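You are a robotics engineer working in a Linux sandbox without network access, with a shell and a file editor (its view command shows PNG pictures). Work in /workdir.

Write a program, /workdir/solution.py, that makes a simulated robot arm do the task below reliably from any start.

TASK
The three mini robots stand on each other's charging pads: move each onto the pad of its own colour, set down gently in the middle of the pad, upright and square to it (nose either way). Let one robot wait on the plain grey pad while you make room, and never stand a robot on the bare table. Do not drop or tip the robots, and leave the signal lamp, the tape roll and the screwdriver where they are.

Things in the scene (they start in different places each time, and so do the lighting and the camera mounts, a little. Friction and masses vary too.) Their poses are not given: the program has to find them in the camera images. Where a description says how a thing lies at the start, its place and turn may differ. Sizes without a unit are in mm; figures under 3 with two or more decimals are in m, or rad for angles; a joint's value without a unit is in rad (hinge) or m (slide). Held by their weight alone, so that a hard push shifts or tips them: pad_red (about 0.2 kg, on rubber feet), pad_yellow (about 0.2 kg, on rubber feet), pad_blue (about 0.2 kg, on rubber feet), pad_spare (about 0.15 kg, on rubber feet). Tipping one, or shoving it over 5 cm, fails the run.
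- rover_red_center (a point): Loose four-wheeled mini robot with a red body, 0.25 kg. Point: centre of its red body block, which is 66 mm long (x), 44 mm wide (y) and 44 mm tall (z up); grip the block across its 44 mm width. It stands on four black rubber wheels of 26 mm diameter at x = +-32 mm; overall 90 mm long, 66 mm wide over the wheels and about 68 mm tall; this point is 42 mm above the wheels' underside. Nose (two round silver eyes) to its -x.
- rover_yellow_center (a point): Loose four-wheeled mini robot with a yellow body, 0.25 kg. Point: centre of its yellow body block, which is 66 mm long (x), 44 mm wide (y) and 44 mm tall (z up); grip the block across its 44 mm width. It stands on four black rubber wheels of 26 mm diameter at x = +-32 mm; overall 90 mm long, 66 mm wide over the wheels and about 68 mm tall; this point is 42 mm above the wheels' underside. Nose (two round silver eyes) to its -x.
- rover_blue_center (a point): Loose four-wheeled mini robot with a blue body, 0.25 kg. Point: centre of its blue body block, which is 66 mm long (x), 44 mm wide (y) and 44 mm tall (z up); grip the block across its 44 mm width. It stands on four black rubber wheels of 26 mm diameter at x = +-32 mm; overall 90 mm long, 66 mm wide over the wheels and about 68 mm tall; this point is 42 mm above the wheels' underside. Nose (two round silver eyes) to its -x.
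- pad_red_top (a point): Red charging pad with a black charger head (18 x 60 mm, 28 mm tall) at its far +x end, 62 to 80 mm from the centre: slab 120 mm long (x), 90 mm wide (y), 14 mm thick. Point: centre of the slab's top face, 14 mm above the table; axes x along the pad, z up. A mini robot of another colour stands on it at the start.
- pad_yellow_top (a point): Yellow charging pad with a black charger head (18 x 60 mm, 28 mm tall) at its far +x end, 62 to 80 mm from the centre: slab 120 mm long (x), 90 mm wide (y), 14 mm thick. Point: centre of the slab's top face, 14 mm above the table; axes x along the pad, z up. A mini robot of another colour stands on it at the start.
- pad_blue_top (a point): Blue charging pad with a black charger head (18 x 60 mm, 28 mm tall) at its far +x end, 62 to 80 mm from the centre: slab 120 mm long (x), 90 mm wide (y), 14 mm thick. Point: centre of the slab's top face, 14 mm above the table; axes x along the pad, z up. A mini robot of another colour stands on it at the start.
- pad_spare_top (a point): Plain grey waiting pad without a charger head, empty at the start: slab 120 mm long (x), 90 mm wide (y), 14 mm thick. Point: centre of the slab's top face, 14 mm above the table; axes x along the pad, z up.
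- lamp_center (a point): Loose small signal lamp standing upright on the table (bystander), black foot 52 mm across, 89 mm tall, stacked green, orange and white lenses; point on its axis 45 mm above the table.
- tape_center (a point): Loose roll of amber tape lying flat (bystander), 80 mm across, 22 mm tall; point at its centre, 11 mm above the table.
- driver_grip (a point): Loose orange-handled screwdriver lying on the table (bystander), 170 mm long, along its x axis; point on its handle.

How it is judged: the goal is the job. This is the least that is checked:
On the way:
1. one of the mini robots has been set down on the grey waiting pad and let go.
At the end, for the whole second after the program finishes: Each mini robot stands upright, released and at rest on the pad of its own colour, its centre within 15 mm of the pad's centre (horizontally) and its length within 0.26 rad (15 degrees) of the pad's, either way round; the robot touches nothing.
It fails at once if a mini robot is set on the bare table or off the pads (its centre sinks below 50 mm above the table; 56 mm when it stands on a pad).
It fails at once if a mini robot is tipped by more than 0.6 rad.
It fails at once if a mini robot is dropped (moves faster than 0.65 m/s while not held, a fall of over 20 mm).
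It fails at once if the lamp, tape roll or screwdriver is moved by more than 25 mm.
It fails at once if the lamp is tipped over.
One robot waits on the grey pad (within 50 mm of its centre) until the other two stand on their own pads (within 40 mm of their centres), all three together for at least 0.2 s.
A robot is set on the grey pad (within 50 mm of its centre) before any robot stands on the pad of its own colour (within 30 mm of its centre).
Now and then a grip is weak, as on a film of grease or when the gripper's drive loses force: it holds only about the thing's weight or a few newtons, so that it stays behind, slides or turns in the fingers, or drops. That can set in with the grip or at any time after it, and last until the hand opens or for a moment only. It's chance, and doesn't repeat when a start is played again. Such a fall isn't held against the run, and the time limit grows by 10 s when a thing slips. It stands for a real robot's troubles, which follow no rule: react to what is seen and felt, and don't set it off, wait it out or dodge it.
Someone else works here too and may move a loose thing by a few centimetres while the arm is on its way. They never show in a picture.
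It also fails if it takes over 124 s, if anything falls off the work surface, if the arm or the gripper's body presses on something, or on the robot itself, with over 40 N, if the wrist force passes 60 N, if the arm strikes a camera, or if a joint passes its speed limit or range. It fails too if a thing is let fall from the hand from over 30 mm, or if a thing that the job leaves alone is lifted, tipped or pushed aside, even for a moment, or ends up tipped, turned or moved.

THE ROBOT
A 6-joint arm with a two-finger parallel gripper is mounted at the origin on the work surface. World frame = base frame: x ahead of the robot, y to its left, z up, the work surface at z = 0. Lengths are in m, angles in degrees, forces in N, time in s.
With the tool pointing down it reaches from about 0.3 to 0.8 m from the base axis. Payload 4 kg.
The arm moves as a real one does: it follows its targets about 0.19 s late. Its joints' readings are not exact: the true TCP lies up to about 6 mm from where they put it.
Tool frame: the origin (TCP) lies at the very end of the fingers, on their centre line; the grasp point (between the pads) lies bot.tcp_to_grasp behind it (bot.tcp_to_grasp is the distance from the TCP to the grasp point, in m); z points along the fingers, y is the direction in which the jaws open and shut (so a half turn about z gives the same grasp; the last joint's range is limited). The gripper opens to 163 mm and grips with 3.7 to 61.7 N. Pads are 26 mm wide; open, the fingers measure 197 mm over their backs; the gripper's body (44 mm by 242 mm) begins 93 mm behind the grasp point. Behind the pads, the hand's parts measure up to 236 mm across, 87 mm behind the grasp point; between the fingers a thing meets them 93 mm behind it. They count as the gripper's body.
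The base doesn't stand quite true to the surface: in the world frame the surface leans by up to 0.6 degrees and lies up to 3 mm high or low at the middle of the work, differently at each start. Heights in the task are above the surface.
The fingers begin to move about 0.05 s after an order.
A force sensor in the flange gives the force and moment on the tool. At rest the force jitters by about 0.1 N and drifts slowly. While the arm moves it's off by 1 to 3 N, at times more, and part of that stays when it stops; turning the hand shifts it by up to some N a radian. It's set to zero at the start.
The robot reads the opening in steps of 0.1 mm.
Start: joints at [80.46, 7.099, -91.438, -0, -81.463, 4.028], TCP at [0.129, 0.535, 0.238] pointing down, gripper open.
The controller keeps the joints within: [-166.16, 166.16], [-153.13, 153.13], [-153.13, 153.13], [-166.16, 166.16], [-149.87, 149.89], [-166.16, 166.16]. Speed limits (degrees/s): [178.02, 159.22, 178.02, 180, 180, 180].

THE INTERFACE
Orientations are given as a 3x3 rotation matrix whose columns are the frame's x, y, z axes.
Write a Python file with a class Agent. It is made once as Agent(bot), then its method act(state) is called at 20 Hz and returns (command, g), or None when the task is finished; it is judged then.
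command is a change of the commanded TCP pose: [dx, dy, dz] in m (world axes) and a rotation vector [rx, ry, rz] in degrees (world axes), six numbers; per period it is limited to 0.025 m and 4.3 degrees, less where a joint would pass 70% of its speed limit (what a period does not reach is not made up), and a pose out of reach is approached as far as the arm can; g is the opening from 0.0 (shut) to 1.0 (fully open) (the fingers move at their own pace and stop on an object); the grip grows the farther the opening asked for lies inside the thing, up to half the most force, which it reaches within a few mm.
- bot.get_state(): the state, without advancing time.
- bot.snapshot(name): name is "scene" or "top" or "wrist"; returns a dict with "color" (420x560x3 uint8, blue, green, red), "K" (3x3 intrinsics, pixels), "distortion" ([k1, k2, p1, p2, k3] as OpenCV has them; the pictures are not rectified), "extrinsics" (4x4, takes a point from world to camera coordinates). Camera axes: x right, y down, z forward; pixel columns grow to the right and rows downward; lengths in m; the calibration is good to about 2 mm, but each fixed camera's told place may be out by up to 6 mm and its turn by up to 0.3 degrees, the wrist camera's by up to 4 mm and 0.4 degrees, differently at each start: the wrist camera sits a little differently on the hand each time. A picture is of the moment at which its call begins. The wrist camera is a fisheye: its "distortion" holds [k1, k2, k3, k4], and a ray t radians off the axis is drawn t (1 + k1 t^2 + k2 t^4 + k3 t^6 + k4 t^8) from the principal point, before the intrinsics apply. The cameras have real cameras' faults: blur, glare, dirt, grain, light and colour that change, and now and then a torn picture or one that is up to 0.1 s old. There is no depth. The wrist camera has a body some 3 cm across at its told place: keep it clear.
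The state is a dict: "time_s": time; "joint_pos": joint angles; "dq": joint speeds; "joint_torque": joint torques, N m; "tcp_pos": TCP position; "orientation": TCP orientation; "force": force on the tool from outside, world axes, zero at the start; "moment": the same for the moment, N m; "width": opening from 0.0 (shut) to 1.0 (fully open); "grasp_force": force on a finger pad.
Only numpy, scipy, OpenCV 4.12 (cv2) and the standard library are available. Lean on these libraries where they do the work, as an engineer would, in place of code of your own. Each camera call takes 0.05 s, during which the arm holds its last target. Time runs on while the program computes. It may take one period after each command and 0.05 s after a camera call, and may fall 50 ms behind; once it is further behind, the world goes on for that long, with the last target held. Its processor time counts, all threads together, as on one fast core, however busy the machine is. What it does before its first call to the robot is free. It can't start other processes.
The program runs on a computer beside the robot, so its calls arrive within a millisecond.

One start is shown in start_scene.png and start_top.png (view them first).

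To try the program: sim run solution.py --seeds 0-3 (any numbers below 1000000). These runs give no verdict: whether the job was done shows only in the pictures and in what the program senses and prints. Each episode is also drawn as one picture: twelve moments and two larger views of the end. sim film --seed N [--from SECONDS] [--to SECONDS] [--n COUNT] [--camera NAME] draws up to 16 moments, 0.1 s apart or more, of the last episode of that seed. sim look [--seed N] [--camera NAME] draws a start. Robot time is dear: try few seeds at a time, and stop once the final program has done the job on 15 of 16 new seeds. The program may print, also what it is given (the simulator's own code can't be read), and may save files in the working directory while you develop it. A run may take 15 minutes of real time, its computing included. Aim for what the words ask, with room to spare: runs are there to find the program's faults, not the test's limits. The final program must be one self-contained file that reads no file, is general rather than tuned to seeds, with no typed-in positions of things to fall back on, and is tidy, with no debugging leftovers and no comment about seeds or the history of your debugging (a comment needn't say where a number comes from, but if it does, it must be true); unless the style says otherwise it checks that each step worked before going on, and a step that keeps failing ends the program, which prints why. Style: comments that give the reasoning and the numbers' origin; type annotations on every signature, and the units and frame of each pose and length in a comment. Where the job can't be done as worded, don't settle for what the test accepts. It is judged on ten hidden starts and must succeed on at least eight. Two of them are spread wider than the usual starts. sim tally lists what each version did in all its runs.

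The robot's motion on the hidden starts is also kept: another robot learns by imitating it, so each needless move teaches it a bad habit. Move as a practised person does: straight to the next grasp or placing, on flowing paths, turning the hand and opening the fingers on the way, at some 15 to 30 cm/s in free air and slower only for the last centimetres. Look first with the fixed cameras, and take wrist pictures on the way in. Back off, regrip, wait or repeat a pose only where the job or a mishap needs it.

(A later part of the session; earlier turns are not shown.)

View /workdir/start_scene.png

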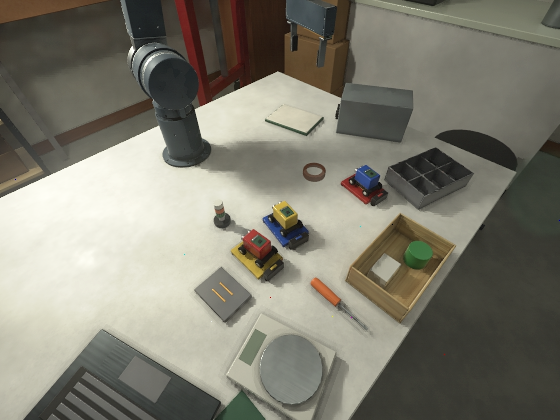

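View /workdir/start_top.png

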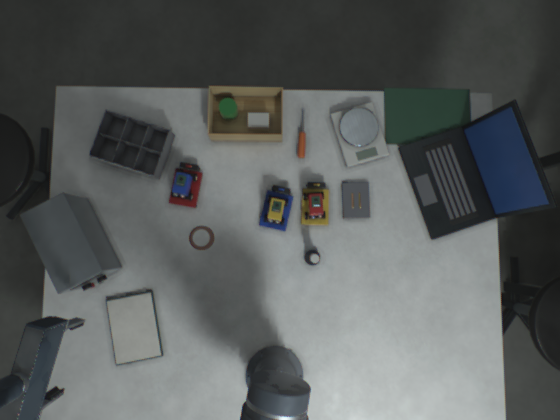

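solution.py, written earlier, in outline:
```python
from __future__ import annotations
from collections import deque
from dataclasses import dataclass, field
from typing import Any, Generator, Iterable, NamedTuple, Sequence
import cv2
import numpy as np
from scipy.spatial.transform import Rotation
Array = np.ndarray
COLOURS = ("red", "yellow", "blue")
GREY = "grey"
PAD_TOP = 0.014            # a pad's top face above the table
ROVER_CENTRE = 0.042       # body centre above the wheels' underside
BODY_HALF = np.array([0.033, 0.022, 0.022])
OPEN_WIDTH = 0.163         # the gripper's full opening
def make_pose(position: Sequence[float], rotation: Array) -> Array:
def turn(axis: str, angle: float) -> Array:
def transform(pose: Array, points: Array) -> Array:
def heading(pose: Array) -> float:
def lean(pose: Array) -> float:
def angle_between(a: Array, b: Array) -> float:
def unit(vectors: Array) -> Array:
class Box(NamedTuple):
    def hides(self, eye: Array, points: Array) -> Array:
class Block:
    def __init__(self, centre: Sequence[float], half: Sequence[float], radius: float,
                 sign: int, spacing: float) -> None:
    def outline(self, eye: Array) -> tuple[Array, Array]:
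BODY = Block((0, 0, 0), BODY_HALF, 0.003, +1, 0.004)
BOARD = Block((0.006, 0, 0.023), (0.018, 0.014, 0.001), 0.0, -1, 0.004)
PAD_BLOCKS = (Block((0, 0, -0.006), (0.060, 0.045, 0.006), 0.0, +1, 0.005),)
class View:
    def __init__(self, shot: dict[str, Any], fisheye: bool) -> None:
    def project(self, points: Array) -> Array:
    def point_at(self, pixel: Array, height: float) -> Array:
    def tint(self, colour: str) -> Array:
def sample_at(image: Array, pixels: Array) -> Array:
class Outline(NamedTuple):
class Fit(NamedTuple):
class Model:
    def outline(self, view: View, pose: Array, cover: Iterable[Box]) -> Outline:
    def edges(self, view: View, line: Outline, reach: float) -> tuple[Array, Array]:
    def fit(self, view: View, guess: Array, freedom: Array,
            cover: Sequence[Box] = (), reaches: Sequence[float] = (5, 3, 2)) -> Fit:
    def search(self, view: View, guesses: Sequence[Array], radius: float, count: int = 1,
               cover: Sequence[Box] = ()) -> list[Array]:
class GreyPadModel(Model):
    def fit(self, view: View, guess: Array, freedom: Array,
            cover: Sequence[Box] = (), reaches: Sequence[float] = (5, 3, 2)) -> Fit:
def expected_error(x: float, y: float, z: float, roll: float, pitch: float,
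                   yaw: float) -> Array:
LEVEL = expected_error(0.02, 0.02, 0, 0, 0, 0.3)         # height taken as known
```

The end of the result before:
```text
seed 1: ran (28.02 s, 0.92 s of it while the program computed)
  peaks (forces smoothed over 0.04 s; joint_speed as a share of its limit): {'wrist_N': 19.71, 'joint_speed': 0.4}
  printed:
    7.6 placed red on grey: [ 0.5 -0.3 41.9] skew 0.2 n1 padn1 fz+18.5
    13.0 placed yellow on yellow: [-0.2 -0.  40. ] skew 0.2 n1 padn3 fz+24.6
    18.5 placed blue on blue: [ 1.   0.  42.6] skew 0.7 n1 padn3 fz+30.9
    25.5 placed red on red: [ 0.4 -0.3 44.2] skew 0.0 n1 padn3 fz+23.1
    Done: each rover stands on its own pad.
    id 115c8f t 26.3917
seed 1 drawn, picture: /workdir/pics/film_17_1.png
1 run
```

View /workdir/pics/film_17_1.png

```bash
cd /workdir; cat > an.py <<'E'
import pickle,sys,numpy as np,cv2
from solution import *
np.set_printoptions(precision=1,suppress=True,linewidth=200)
L,I,M=pickle.load(open(f'data/r_{sys.argv[1]}.pkl','rb'))
mode=sys.argv[2]; t0,t1=(float(sys.argv[3]),float(sys.argv[4])) if len(sys.argv)>3 else (0,999)
if 'm' in mode:
  for t,i,k,c,h,T,P,q,s in M:
    if t0<=t<=t1:
        p=(np.linalg.inv(T)@P) if h else P
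        print(f'{t:5.2f} {I[i][1]:5s} tcp',T[:3,3]*1e3,k,c,'H' if h else ' ',p[:3,3]*1e3,Rotation.from_matrix(P[:3,:3]).as_euler('ZYX',degrees=True),f'q{q:.2f} s{s:.2f}')
if 's' in mode:
  for st,P,o,c in L:
    if t0<=st['time_s']<=t1: print(f"{st['time_s']:5.2f}",P[:3,3]*1e3,st['tcp_pos']*1e3,f"{o*1e3:.0f} {st['width']*163:.1f} {st['grasp_force']:.1f}",st['force'],f'{c*1e3:.0f}ms')
if 'p' in mode:
  t=np.array([l[0]['time_s'] for l in L]);p=np.array([l[0]['tcp_pos'] for l in L]);v=np.diff(p,axis=0)/np.diff(t)[:,None]
  img=np.full((700,1800,3),255,'uint8')
  def pl(t,y,col): cv2.polylines(img,[np.c_[t/max(t)*1790,y].astype('i4')],False,col,1,cv2.LINE_AA)
  for k in range(4): cv2.line(img,(0,330-k*100),(1800,330-k*100),(200,200,200))
  pl(t[1:],330-1000*np.linalg.norm(v,axis=1),(0,0,0));pl(t[1:],330-1000*np.linalg.norm(v[:,:2],axis=1),(255,0,0));pl(t,690-1400*p[:,2],(0,0,255));pl(t,600-8*np.array([l[0]['force'][2] for l in L]),(0,150,0))
  cv2.imwrite('m.png',img)
if 'i' in mode:
  o=[]
  for i,(t,c,s,st) in enumerate(I):
    if t0<=t<=t1:
        x=s['color'].copy();v=View(s,c=='wrist')
        for m in M:
            if m[1]==i:
                for p in Model(m[3],PAD_BLOCKS if m[2]=='pad' else (BODY,BOARD)).outline(v,m[6],()).pixels[::2]: x[int(p[1]+.5),int(p[0]+.5)]=(255,0,255)
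        cv2.putText(x,f'{t:.2f}',(5,20),0,.7,(255,255,255),2);o.append(x)
  o=o[::max(1,-(-len(o)//12))];o+=[o[0]*0]*(-len(o)%3)
  cv2.imwrite('m.png',np.vstack([np.hstack(o[i:i+3]) for i in range(0,len(o),3)]))
E
python3 an.py 115c8f mp; python3 an.py 115c8f s 11.5 13.5
```

View /workdir/m.png

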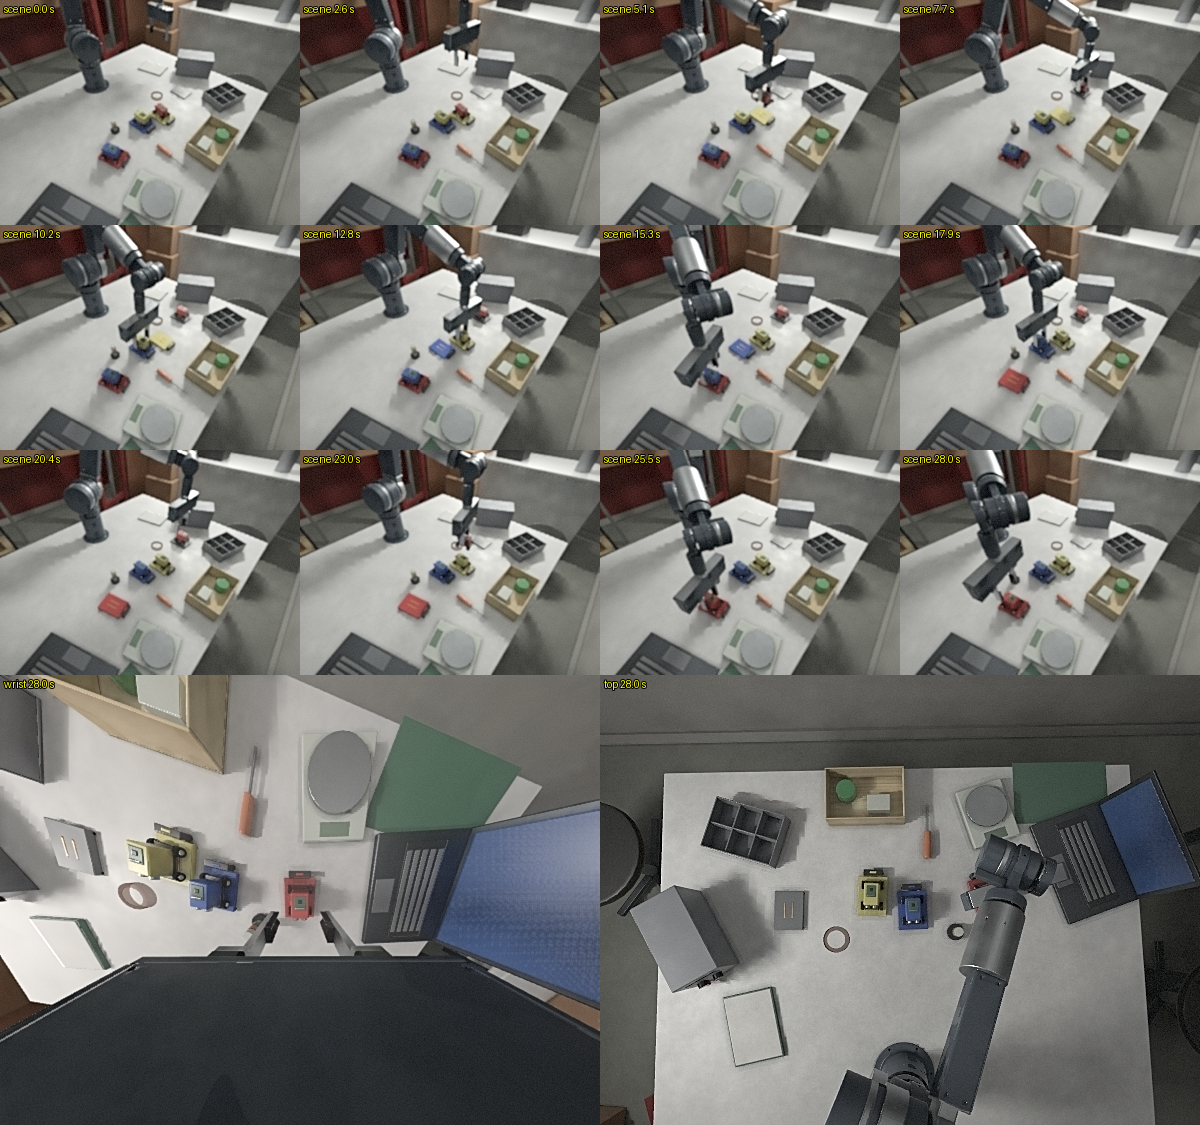

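```text
 2.74 wrist tcp [418.4 219.1 217.2] rover red   [538.7  83.   55.1] [-6.2  0.   0. ] q0.93 s1.00
 2.74 wrist tcp [418.4 219.1 217.2] pad yellow   [540.7  88.9  20.9] [-3. -0.  0.] q1.00 s0.75
 2.94 wrist tcp [454.1 179.3 192.9] rover red   [537.9  84.5  57.1] [-5.8  0.  -0. ] q0.93 s1.00
 2.94 wrist tcp [454.1 179.3 192.9] pad yellow   [541.   88.7  22. ] [-2.8 -0.   0. ] q1.00 s0.76
 3.14 wrist tcp [489.7 139.9 169.4] rover red   [537.6  84.9  57.6] [-6.4  0.  -0. ] q0.99 s1.00
 3.14 wrist tcp [489.7 139.9 169.4] pad yellow   [541.   88.4  21.5] [-2.7 -0.   0. ] q0.89 s0.91
 3.34 wrist tcp [517.4 108.7 141.6] rover red   [536.5  85.6  57.6] [-6.9  0.  -0. ] q0.92 s1.00
 3.34 wrist tcp [517.4 108.7 141.6] pad yellow   [540.5  88.3  18.1] [-2.8 -0.   0. ] q0.99 s0.82
 3.54 wrist tcp [532.4  91.7 112.3] rover red   [536.3  85.8  57.9] [-6.4  0.  -0. ] q0.95 s1.00
 3.54 wrist tcp [532.4  91.7 112.3] pad yellow   [539.5  88.3  16.6] [-2.8 -0.   0. ] q1.00 s0.83
 3.74 wrist tcp [539.2  87.2  82.9] rover red   [536.1  85.7  58.2] [-6.2  0.  -0. ] q0.92 s1.00
 3.74 wrist tcp [539.2  87.2  82.9] pad yellow   [538.8  88.4  16.2] [-2.7 -0.   0. ] q1.00 s0.81
 3.94 wrist tcp [535.8  86.2  57.6] rover red   [536.1  85.8  58.6] [-6.  0. -0.] q0.90 s1.00
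 3.94 wrist tcp [535.8  86.2  57.6] pad yellow   [539.   88.5  15.8] [-2.5 -0.   0. ] q1.00 s0.78
 4.34 wrist tcp [536.7  86.1  50.2] rover red H [-0.5 -1.8 -8.3] [-7.   0.4 -0. ] q0.89 s0.90
 4.44 wrist tcp [536.7  86.1  50.1] rover red H [-0.6 -1.8 -8.2] [-6.9  0.5 -0. ] q0.90 s0.90
 4.64 wrist tcp [533.6  85.3  52.3] rover red H [-0.5 -1.8 -8.3] [-6.9  0.7 -0.2] q0.90 s0.90
 4.84 wrist tcp [534.7  85.6  85.4] rover red H [-0.6 -1.8 -8.3] [-6.7  0.6 -0.1] q0.87 s0.90
 5.04 wrist tcp [535.4  95.8 122.3] rover red H [-0.9 -1.8 -8.3] [-4.4  1.1  0. ] q0.89 s0.90
 5.24 wrist tcp [529.1 137.6 141.4] rover red H [-1.1 -1.9 -7.8] [-2.3  1.3  0. ] q0.89 s0.90
 5.44 wrist tcp [521.4 189.9 149. ] rover red H [-1.3 -2.  -7.6] [-1.9  1.4  0.1] q0.89 s0.90
 5.44 wrist tcp [521.4 189.9 149. ] pad grey   [495.8 326.6  16.2] [-0.4  0.   0. ] q0.59 s1.00
 5.64 wrist tcp [512.9 243.  149.3] rover red H [-1.4 -2.1 -7.4] [-1.4  1.4  0.1] q0.78 s0.90
 5.64 wrist tcp [512.9 243.  149.3] pad grey   [498.2 350.6  16.2] [0. 0. 0.] q0.94 s1.00
 5.84 wrist tcp [505.8 293.7 149.6] rover red H [-1.4 -2.  -7.4] [-0.9  1.4  0.1] q0.85 s0.90
 5.84 wrist tcp [505.8 293.7 149.6] pad grey   [495.3 348.4  16.2] [-0.8  0.   0. ] q0.48 s0.00
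 6.04 wrist tcp [502.4 328.4 138.1] rover red H [-1.2 -2.  -7.6] [-0.3  1.2  0.1] q0.89 s0.90
 6.04 wrist tcp [502.4 328.4 138.1] pad grey   [493.5 338.1  16.2] [-1.  0.  0.] q0.00 s0.00
 6.24 wrist tcp [501.2 344.7 107.3] rover red H [-1.1 -2.  -7.7] [-0.5  1.1  0. ] q0.91 s0.90
 6.24 wrist tcp [501.2 344.7 107.3] pad grey   [497.5 347.5  16.2] [-1.3  0.   0. ] q0.00 s0.00
 6.44 wrist tcp [499.6 347.5  77.6] rover red H [-0.9 -1.9 -7.8] [-0.3  0.9 -0.1] q0.90 s0.90
 6.44 wrist tcp [499.6 347.5  77.6] pad grey   [505.2 337.9  16.2] [-1.1  0.   0. ] q0.00 s0.00
 7.64 wrist tcp [499.8 349.   50. ] rover red   [498.7 350.3  58.1] [0.2 0.  0. ] q0.91 s1.00
 8.99 wrist tcp [495.2 151.1 137.8] rover yellow   [493.1 -31.8  56.8] [3.1 0.  0. ] q0.81 s1.00
 8.99 wrist tcp [495.2 151.1 137.8] pad blue   [492.2 -37.5  14.2] [ 1.2 -0.  -0. ] q1.00 s0.65
 9.19 wrist tcp [494.2  97.3 137.8] rover yellow   [493. -31.  57.] [3.4 0.  0. ] q0.98 s1.00
 9.19 wrist tcp [494.2  97.3 137.8] pad blue   [492.1 -37.   14.7] [ 1.5 -0.  -0. ] q1.00 s0.51
 9.39 wrist tcp [494.6  44.2 137.8] rover yellow   [493.1 -30.1  57.9] [3.4 0.  0. ] q0.99 s0.83
 9.39 wrist tcp [494.6  44.2 137.8] pad blue   [491.9 -36.7  15.2] [ 1.5 -0.  -0. ] q1.00 s0.66
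 9.59 wrist tcp [496.5   2.4 132.7] rover yellow   [493.  -29.9  58.8] [3.8 0.  0. ] q0.99 s0.93
 9.59 wrist tcp [496.5   2.4 132.7] pad blue   [491.8 -36.2  16.3] [ 1.3 -0.  -0. ] q1.00 s0.75
 9.79 wrist tcp [495.8 -21.  109. ] rover yellow   [493.4 -29.8  60.7] [4.7 0.  0. ] q0.93 s1.00
 9.79 wrist tcp [495.8 -21.  109. ] pad blue   [491.7 -36.2  15.9] [ 1.7 -0.  -0. ] q1.00 s0.78
 9.99 wrist tcp [493.3 -28.2  76. ] rover yellow   [493.3 -29.9  60.4] [4.8 0.  0. ] q0.93 s1.00
 9.99 wrist tcp [493.3 -28.2  76. ] pad blue   [491.7 -36.   15.8] [ 1.6 -0.   0. ] q1.00 s0.66
10.19 wrist tcp [492.5 -29.4  56.2] rover yellow   [493.2 -29.9  60.2] [5. 0. 0.] q0.93 s1.00
10.19 wrist tcp [492.5 -29.4  56.2] pad blue   [491.9 -36.   16. ] [ 1.7 -0.   0. ] q1.00 s0.58
10.59 wrist tcp [494.  -29.9  52.2] rover yellow H [-0.8 -1.8 -7.7] [ 4.4  0.4 -0. ] q0.91 s0.91
10.69 wrist tcp [494.  -29.9  52.2] rover yellow H [-0.8 -1.8 -7.7] [ 4.5  0.4 -0. ] q0.91 s0.90
10.69 wrist tcp [494.  -29.9  52.2] pad yellow   [538.8  91.1  15.2] [-2.1  0.  -0. ] q0.86 s1.00
10.89 wrist tcp [490.4 -30.   54.6] rover yellow H [-0.8 -1.8 -7.6] [4.4 0.8 0. ] q0.91 s0.90
10.89 wrist tcp [490.4 -30.   54.6] pad yellow   [538.7  91.4  14.6] [-2.2  0.  -0. ] q0.89 s1.00
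11.09 wrist tcp [491.4 -29.9  86.8] rover yellow H [-1.  -1.8 -7.3] [4.4 1.  0. ] q0.91 s0.90
11.09 wrist tcp [491.4 -29.9  86.8] pad yellow   [538.8  90.6  15. ] [-2.4  0.  -0. ] q1.00 s1.00
11.29 wrist tcp [497.8 -20.8 122.6] rover yellow H [-1.  -1.9 -7.5] [0.8 0.8 0. ] q0.91 s0.90
11.29 wrist tcp [497.8 -20.8 122.6] pad yellow   [538.8  90.   14.9] [-2.5  0.  -0. ] q1.00 s1.00
11.49 wrist tcp [513.8  16.7 143.1] rover yellow H [-0.9 -1.8 -7.8] [-1.8  0.7  0.1] q0.89 s0.90
11.49 wrist tcp [513.8  16.7 143.1] pad yellow   [539.4  88.3  16.4] [-2.  0. -0.] q1.00 s0.76
11.69 wrist tcp [528.2  55.1 141.3] rover yellow H [-1.  -1.9 -7.5] [-2.3  0.9  0. ] q0.87 s0.90
11.69 wrist tcp [528.2  55.1 141.3] pad yellow   [539.   88.1  16.2] [-2.3  0.  -0. ] q1.00 s0.61
11.89 wrist tcp [536.3  77.4 113.7] rover yellow H [-1.  -1.9 -7.5] [-2.5  0.8  0. ] q0.88 s0.90
11.89 wrist tcp [536.3  77.4 113.7] pad yellow   [538.9  88.1  16.7] [-2.5  0.  -0. ] q1.00 s0.51
12.09 wrist tcp [540.9  84.4  83.9] rover yellow H [-0.8 -1.8 -7.7] [-2.6  0.5  0. ] q0.83 s0.90
12.09 wrist tcp [540.9  84.4  83.9] pad yellow   [538.4  88.2  16.6] [-2.7  0.  -0. ] q0.98 s0.47
12.99 wrist tcp [540.4  86.4  51.2] rover yellow   [538.6  88.1  56.7] [-2.7 -0.   0. ] q1.00 s1.00
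14.24 wrist tcp [536.  -83.6 136.2] rover blue   [ 533.4 -270.    59.5] [21.3  0.   0. ] q0.91 s0.91
14.24 wrist tcp [536.  -83.6 136.2] pad red   [ 528.6 -270.8   14. ] [14.  0. -0.] q0.94 s0.38
14.44 wrist tcp [ 534.7 -137.2  136.1] rover blue   [ 532.7 -272.3   57. ] [22.4  0.   0. ] q0.98 s0.66
14.44 wrist tcp [ 534.7 -137.2  136.1] pad red   [ 529.1 -271.2   13.2] [15.4  0.  -0. ] q0.92 s0.42
14.64 wrist tcp [ 535.  -190.7  136.1] rover blue   [ 532.1 -271.4   57.3] [20.8  0.   0. ] q0.98 s0.63
14.64 wrist tcp [ 535.  -190.7  136.1] pad red   [ 529.7 -270.2   13.9] [15.4  0.  -0. ] q0.95 s0.64
14.84 wrist tcp [ 534.5 -234.5  129.7] rover blue   [ 531.6 -271.5   56.5] [21.6  0.   0. ] q0.88 s0.90
14.84 wrist tcp [ 534.5 -234.5  129.7] pad red   [ 530.  -269.3   15.9] [15.3  0.  -0. ] q0.98 s0.72
15.04 wrist tcp [ 532.7 -260.1  105.1] rover blue   [ 532.4 -270.7   58.9] [22.2  0.   0. ] q0.93 s1.00
15.04 wrist tcp [ 532.7 -260.1  105.1] pad red   [ 530.2 -269.1   14.5] [15.7  0.   0. ] q0.99 s0.77
15.24 wrist tcp [ 534.2 -269.9   76.8] rover blue   [ 532.2 -271.    58.6] [22.6  0.   0. ] q0.93 s1.00
15.24 wrist tcp [ 534.2 -269.9   76.8] pad red   [ 530.4 -269.1   14.7] [15.7  0.   0. ] q1.00 s0.76
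15.44 wrist tcp [ 531.8 -270.2   55.1] rover blue   [ 532.5 -271.    59. ] [22.6  0.   0. ] q0.92 s1.00
15.44 wrist tcp [ 531.8 -270.2   55.1] pad red   [ 530.6 -268.9   14.5] [15.8  0.   0. ] q1.00 s0.64
15.84 wrist tcp [ 533.2 -270.9   50.9] rover blue H [-0.5 -1.9 -8.8] [21.9  2.  -0. ] q0.87 s0.90
15.94 wrist tcp [ 533.2 -270.9   50.9] rover blue H [-0.4 -1.9 -8.8] [21.9  1.9 -0. ] q0.88 s0.90
16.14 wrist tcp [ 530.2 -269.6   52.8] rover blue H [-0.3 -1.8 -9.1] [22.3  2.3  0.3] q0.88 s0.90
16.34 wrist tcp [ 531.1 -270.    86. ] rover blue H [-0.6 -1.7 -8.7] [22.3  2.3  0.2] q0.85 s0.91
16.54 wrist tcp [ 531.4 -261.7  123.5] rover blue H [-0.6 -1.9 -8.7] [17.1  2.  -0.1] q0.87 s0.90
16.74 wrist tcp [ 525.9 -221.   143.8] rover blue H [-0.6 -1.8 -8.5] [ 8.8  1.7 -0.1] q0.90 s0.90
16.74 wrist tcp [ 525.9 -221.   143.8] pad blue   [487.1 -31.6  10.8] [ 1.9  0.  -0. ] q1.00 s1.00
16.94 wrist tcp [ 516.5 -168.2  149.1] rover blue H [-0.5 -1.8 -8.7] [ 3.   1.8 -0. ] q0.87 s0.90
16.94 wrist tcp [ 516.5 -168.2  149.1] pad blue   [488.1 -32.9  11.2] [ 2.2  0.  -0. ] q1.00 s0.98
17.14 wrist tcp [ 506.2 -115.1  149.5] rover blue H [-0.6 -1.8 -8.6] [1.7 2.  0.1] q0.83 s0.90
17.14 wrist tcp [ 506.2 -115.1  149.5] pad blue   [489.7 -34.7  12.7] [ 1.9 -0.  -0. ] q1.00 s0.62
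17.34 wrist tcp [498.8 -71.9 142.2] rover blue H [-0.6 -1.9 -8.5] [1.8 1.8 0.1] q0.86 s0.90
17.34 wrist tcp [498.8 -71.9 142.2] pad blue   [490.4 -35.2  13.5] [ 1.8 -0.  -0. ] q1.00 s0.57
17.54 wrist tcp [493.3 -46.7 113.9] rover blue H [-0.4 -1.8 -8.9] [1.9 1.7 0.1] q0.86 s0.90
17.54 wrist tcp [493.3 -46.7 113.9] pad blue   [491.3 -35.8  15.1] [ 2.1 -0.  -0. ] q1.00 s0.49
17.74 wrist tcp [491.6 -39.   81.5] rover blue H [-0.1 -1.8 -9.1] [1.5 1.5 0.1] q0.83 s0.90
17.74 wrist tcp [491.6 -39.   81.5] pad blue   [491.9 -36.   16.3] [ 2.4 -0.  -0. ] q1.00 s0.48
18.49 wrist tcp [492.3 -37.3  49.9] rover blue   [492.3 -35.7  57.7] [ 2.8 -0.   0. ] q0.94 s1.00
19.89 wrist tcp [496.2 175.8 135.4] rover red   [497.7 353.1  58.6] [2.9 0.  0. ] q0.77 s1.00
19.89 wrist tcp [496.2 175.8 135.4] pad grey   [512.  338.   16.2] [-1.6  0.   0. ] q0.00 s0.00
20.09 wrist tcp [497.  229.4 135.5] rover red   [497.8 352.3  57.4] [ 1.4  0.  -0. ] q0.86 s1.00
20.09 wrist tcp [497.  229.4 135.5] pad grey   [500.8 352.6  16.2] [-0.5  0.   0. ] q0.00 s0.00
20.29 wrist tcp [497.7 282.5 135.5] rover red   [497.2 352.7  51.2] [ 1.3  0.  -0. ] q0.94 s0.91
20.29 wrist tcp [497.7 282.5 135.5] pad grey   [505.5 358.7  16.2] [-0.5  0.   0. ] q0.00 s0.00
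20.49 wrist tcp [497.4 323.1 124.9] rover red   [498.7 350.7  58. ] [-0.3  0.  -0. ] q0.92 s0.95
20.49 wrist tcp [497.4 323.1 124.9] pad grey   [505.3 347.6  16.2] [-1.3  0.   0. ] q0.00 s0.00
20.69 wrist tcp [497.5 344.5 103.1] rover red   [499.  350.4  58.3] [0.1 0.  0. ] q0.91 s1.00
20.69 wrist tcp [497.5 344.5 103.1] pad grey   [505.3 341.4  16.2] [-0.5  0.   0. ] q0.00 s0.00
20.89 wrist tcp [499.8 351.9  76.3] rover red   [499.3 350.3  59.3] [0.3 0.  0. ] q0.92 s1.00
20.89 wrist tcp [499.8 351.9  76.3] pad grey   [501.  337.7  16.2] [-1.2  0.   0. ] q0.00 s0.00
21.09 wrist tcp [498.2 350.5  55.1] rover red   [499.1 350.4  59.1] [0.1 0.  0. ] q0.91 s1.00
21.09 wrist tcp [498.2 350.5  55.1] pad grey   [501.1 337.7  16.2] [-0.8  0.   0. ] q0.00 s0.00
21.49 wrist tcp [499.3 351.3  50.9] rover red H [-0.  -1.9 -8. ] [-1.   1.1 -0. ] q0.93 s0.90
21.59 wrist tcp [499.3 351.3  50.9] rover red H [-0.1 -1.9 -8. ] [-1.1  1.1 -0. ] q0.93 s0.89
21.79 wrist tcp [496.8 349.3  52.8] rover red H [ 0.  -2.  -8.1] [-1.2  1.4 -0.3] q0.92 s0.89
21.99 wrist tcp [497.7 349.9  86.2] rover red H [-0.2 -1.9 -7.8] [-0.5  1.4 -0.2] q0.90 s0.90
22.19 wrist tcp [501.2 340.1 123.7] rover red H [-0.5 -2.  -7.7] [4.  1.3 0.1] q0.91 s0.90
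22.39 wrist tcp [504.8 299.3 143.9] rover red H [-0.6 -2.2 -7.6] [11.   1.3  0.1] q0.88 s0.89
22.59 wrist tcp [507.  245.8 149.1] rover red H [-0.9 -2.1 -7.2] [15.2  1.5  0. ] q0.82 s0.90
22.79 wrist tcp [508.9 191.2 149.6] rover red H [-0.7 -2.  -7.8] [15.8  1.9 -0.1] q0.82 s0.90
22.99 wrist tcp [511.9 137.2 149.7] rover red H [-0.2 -1.8 -8.7] [16.2  1.6 -0.1] q0.87 s0.90
23.19 wrist tcp [514.9  83.3 149.7] rover red H [-0.  -1.7 -8.8] [16.6  1.3 -0.1] q0.91 s0.90
23.39 wrist tcp [517.8  29.2 149.7] rover red H [ 0.2 -1.7 -9.1] [16.5  1.  -0.1] q0.91 s0.90
23.59 wrist tcp [518.6 -24.8 149.1] rover red H [ 0.2 -1.7 -9.2] [16.1  1.  -0.1] q0.91 s0.90
23.79 wrist tcp [522.1 -78.7 149.2] rover red H [ 0.5 -1.7 -9.6] [16.1  0.8 -0.2] q0.90 s0.90
23.79 wrist tcp [522.1 -78.7 149.2] pad red   [ 530.  -272.6   11.1] [15.6  0.   0. ] q1.00 s1.00
23.99 wrist tcp [ 525.3 -132.7  149.2] rover red H [ 0.3 -1.8 -9.4] [16.   0.9 -0.2] q0.90 s0.90
23.99 wrist tcp [ 525.3 -132.7  149.2] pad red   [ 530.3 -270.8   12.9] [16.  0.  0.] q1.00 s0.91
24.19 wrist tcp [ 528.  -186.5  149.3] rover red H [  0.6  -1.8 -10. ] [15.4  1.1 -0.3] q0.88 s0.90
24.19 wrist tcp [ 528.  -186.5  149.3] pad red   [ 530.4 -270.9   13.2] [15.6  0.   0. ] q1.00 s0.59
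24.39 wrist tcp [ 529.7 -232.6  145.4] rover red H [ 0.4 -1.7 -9.5] [15.9  1.  -0.2] q0.89 s0.90
24.39 wrist tcp [ 529.7 -232.6  145.4] pad red   [ 530.6 -269.9   14.3] [15.9  0.   0. ] q1.00 s0.55
24.59 wrist tcp [ 530.1 -260.   119.2] rover red H [ 0.5 -1.7 -9.6] [15.4  1.1 -0.1] q0.88 s0.90
24.59 wrist tcp [ 530.1 -260.   119.2] pad red   [ 530.4 -269.6   13.9] [16.1  0.   0. ] q1.00 s0.50
24.79 wrist tcp [ 532.2 -270.8   88.1] rover red H [  0.7  -1.7 -10.1] [15.9  0.8 -0.2] q0.83 s0.90
24.79 wrist tcp [ 532.2 -270.8   88.1] pad red   [ 530.9 -269.2   14. ] [16.1  0.   0. ] q1.00 s0.34
24.99 wrist tcp [ 530.  -270.8   61.8] rover red H [  0.9  -1.8 -10.2] [16.2  1.  -0. ] q0.84 s0.90
24.99 wrist tcp [ 530.  -270.8   61.8] pad red   [ 530.8 -268.7   14.2] [15.8  0.   0. ] q1.00 s0.56
25.49 wrist tcp [ 531.1 -271.9   50.3] rover red   [ 530.9 -269.9   58.1] [16.1 -0.   0. ] q1.00 s1.00
26.39 scene tcp [ 530.2 -271.5  129.2] pad red   [ 530.2 -268.9   13.9] [15.9  0.   0. ] q1.00 s0.85
26.39 scene tcp [ 530.2 -271.5  129.2] rover red   [ 531.3 -269.7   58.1] [16.2 -0.   0. ] q1.00 s1.00
26.39 scene tcp [ 530.2 -271.5  129.2] pad red   [ 523.9 -258.7   13.9] [13.3  0.   0. ] q0.30 s0.61
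26.39 scene tcp [ 530.2 -271.5  129.2] rover red   [ 524.4 -258.9   58.1] [13.3 -0.  -0. ] q0.00 s0.00
26.39 scene tcp [ 530.2 -271.5  129.2] pad red   [ 530.9 -268.6   13.9] [16.4  0.   0. ] q0.74 s0.60
26.39 scene tcp [ 530.2 -271.5  129.2] rover red   [ 537.  -271.3   58.1] [16.4 -0.  -0. ] q1.00 s1.00
26.39 scene tcp [ 530.2 -271.5  129.2] pad yellow   [535.3  82.2  16.7] [-1.5  0.  -0. ] q0.87 s0.60
26.39 scene tcp [ 530.2 -271.5  129.2] rover yellow   [536.4  78.8  56.7] [-0.2 -0.  -0. ] q0.46 s1.00
26.39 scene tcp [ 530.2 -271.5  129.2] pad yellow   [534.2  94.1  16.7] [-2.6  0.  -0. ] q1.00 s1.00
26.39 scene tcp [ 530.2 -271.5  129.2] rover yellow   [535.1  94.3  56.7] [-3.9 -0.   0. ] q1.00 s1.00
26.39 scene tcp [ 530.2 -271.5  129.2] pad yellow   [543.   82.7  16.7] [-5.7  0.  -0. ] q0.78 s0.62
26.39 scene tcp [ 530.2 -271.5  129.2] rover yellow   [544.6  83.2  56.7] [-5.5 -0.  -0. ] q0.72 s1.00
26.39 scene tcp [ 530.2 -271.5  129.2] pad blue   [488.1 -34.2  15.1] [ 1.3 -0.  -0. ] q0.98 s0.67
26.39 scene tcp [ 530.2 -271.5  129.2] rover blue   [490.7 -36.2  57.7] [ 0.5 -0.   0. ] q0.75 s1.00
26.39 scene tcp [ 530.2 -271.5  129.2] pad blue   [488.  -28.2  15.1] [ 1.8 -0.  -0. ] q1.00 s1.00
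26.39 scene tcp [ 530.2 -271.5  129.2] rover blue   [488.4 -27.7  57.7] [ 0.8 -0.  -0. ] q1.00 s1.00
26.39 scene tcp [ 530.2 -271.5  129.2] pad blue   [490.4 -39.   15.1] [ 1.5 -0.  -0. ] q0.61 s0.61
26.39 scene tcp [ 530.2 -271.5  129.2] rover blue   [497.4 -39.5  57.7] [ 1.9 -0.  -0. ] q0.79 s1.00
11.59 [535.1  76.7 124.4] [522.6  38.2 145.4] 36 43.8 30.8 [-10.2   1.5  -1.5] 0ms
11.64 [537.4  82.4 112.4] [525.9  47.2 144.3] 36 43.8 30.8 [-8.4 -0.2 -1. ] 0ms
11.69 [539.1  84.9 100.4] [528.2  55.1 141.2] 36 43.8 30.8 [-10.    0.6  -2.2] 11ms
11.79 [539.5  85.6  92.4] [533.6  68.7 129. ] 36 43.8 30.8 [-7.8  1.6 -1.4] 0ms
11.84 [539.9  86.1  80.4] [534.8  73.5 121.4] 36 43.8 30.8 [-9.1 -0.  -0.3] 0ms
11.89 [539.9  86.2  70.4] [536.3  77.4 113.7] 36 43.8 30.8 [-9.3  2.1 -0.8] 10ms
11.99 [539.9  86.2  65.5] [540.5  82.6  98.7] 36 43.8 30.8 [-7.4 -0.1 -2.6] 0ms
12.04 [539.9  86.2  59.8] [541.   83.7  91.3] 36 43.8 30.8 [-7.7  0.9 -1.8] 0ms
12.09 [539.8  86.2  56.8] [540.9  84.4  83.9] 36 43.8 30.8 [-7.8  1.  -2.9] 9ms
12.19 [539.8  86.2  55.9] [540.   85.   70.7] 36 43.8 30.8 [-9.5  1.7 -1.7] 0ms
12.24 [539.8  86.2  55.3] [539.4  85.1  65.8] 36 43.8 30.8 [-9.2  1.1 -1.8] 0ms
12.29 [539.8  86.2  54.7] [539.3  85.3  62.3] 36 43.8 30.8 [-8.7  0.6 -1.6] 0ms
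12.34 [539.8  86.2  54.1] [539.4  85.5  59.9] 36 43.8 30.8 [-8.3  0.1 -2.5] 0ms
12.39 [539.8  86.2  53.5] [539.8  85.7  58.5] 36 43.8 30.8 [-8.6  0.1 -2.3] 0ms
12.44 [539.8  86.2  52.9] [540.1  85.9  57.6] 36 43.8 30.8 [-9.   0.2 -1.2] 0ms
12.49 [539.8  86.2  52.3] [540.4  86.   56.9] 36 43.8 30.8 [-9.2  0.9 -1. ] 0ms
12.54 [539.8  86.2  51.7] [540.5  86.1  56.2] 36 43.8 30.8 [-9.3  0.9 -1.2] 0ms
12.59 [539.8  86.2  51.1] [540.5  86.2  55.5] 36 43.8 30.8 [-8.8  1.7 -1.2] 0ms
12.64 [539.8  86.2  50.5] [540.5  86.2  54.7] 36 43.8 30.8 [-9.2  1.2 -1.1] 0ms
12.69 [539.8  86.2  49.9] [540.3  86.2  53.9] 36 43.8 30.8 [-9.4  1.3 -0.9] 0ms
12.74 [539.8  86.2  49.3] [540.2  86.2  53.1] 36 43.8 30.8 [-9.5  0.5 -0.9] 0ms
12.79 [539.8  86.2  48.7] [540.1  86.2  52.2] 36 43.8 30.8 [-9.6  0.8 -1.6] 0ms
12.84 [539.8  86.2  51.9] [540.1  86.3  51.9] 76 43.8 30.8 [-13.    0.7  19. ] 0ms
12.89 [539.8  86.2  51.9] [540.1  86.3  51.8] 76 43.8 30.8 [-13.7   0.1  23.4] 0ms
12.94 [539.8  86.2  51.9] [540.3  86.4  51.4] 76 48.0 0.0 [-7.7  1.3  1.5] 0ms
12.99 [539.8  86.2  54.1] [540.4  86.3  51.2] 76 55.9 0.0 [-8.4  0.5  0.7] 4ms
13.09 [539.8  86.2  58.6] [540.3  86.3  51.2] 76 72.1 0.0 [-8.9  0.8  0.1] 0ms
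13.14 [539.8  86.2  65.4] [540.3  86.3  51.2] 76 74.7 0.0 [-8.8  0.7  0.7] 0ms
13.19 [539.8  86.2  74.4] [539.6  86.2  51.3] 76 75.6 0.0 [-9.2  0.8  0. ] 0ms
13.24 [539.8  86.2  84.4] [538.1  85.8  52.2] 76 75.8 0.0 [-7.7  1.2 -0.4] 0ms
13.29 [539.8  83.9  94.3] [536.5  85.4  54.6] 76 76.0 0.0 [-8.3  1.4 -1.2] 0ms
13.34 [539.6  79.4 102.9] [535.7  85.3  59.8] 76 76.0 0.0 [-8.1  0.1 -1.8] 0ms
13.39 [539.4  72.7 110.3] [536.1  85.4  67.7] 76 76.0 0.0 [-9.6  1.8 -1.8] 0ms
13.44 [539.1  63.7 116.5] [537.3  85.6  77.4] 76 76.0 0.0 [-10.1   0.4  -1.4] 0ms
13.49 [538.8  52.5 121.5] [538.6  84.9  87.6] 76 76.0 0.0 [-10.3   0.7   0.1] 0ms
```

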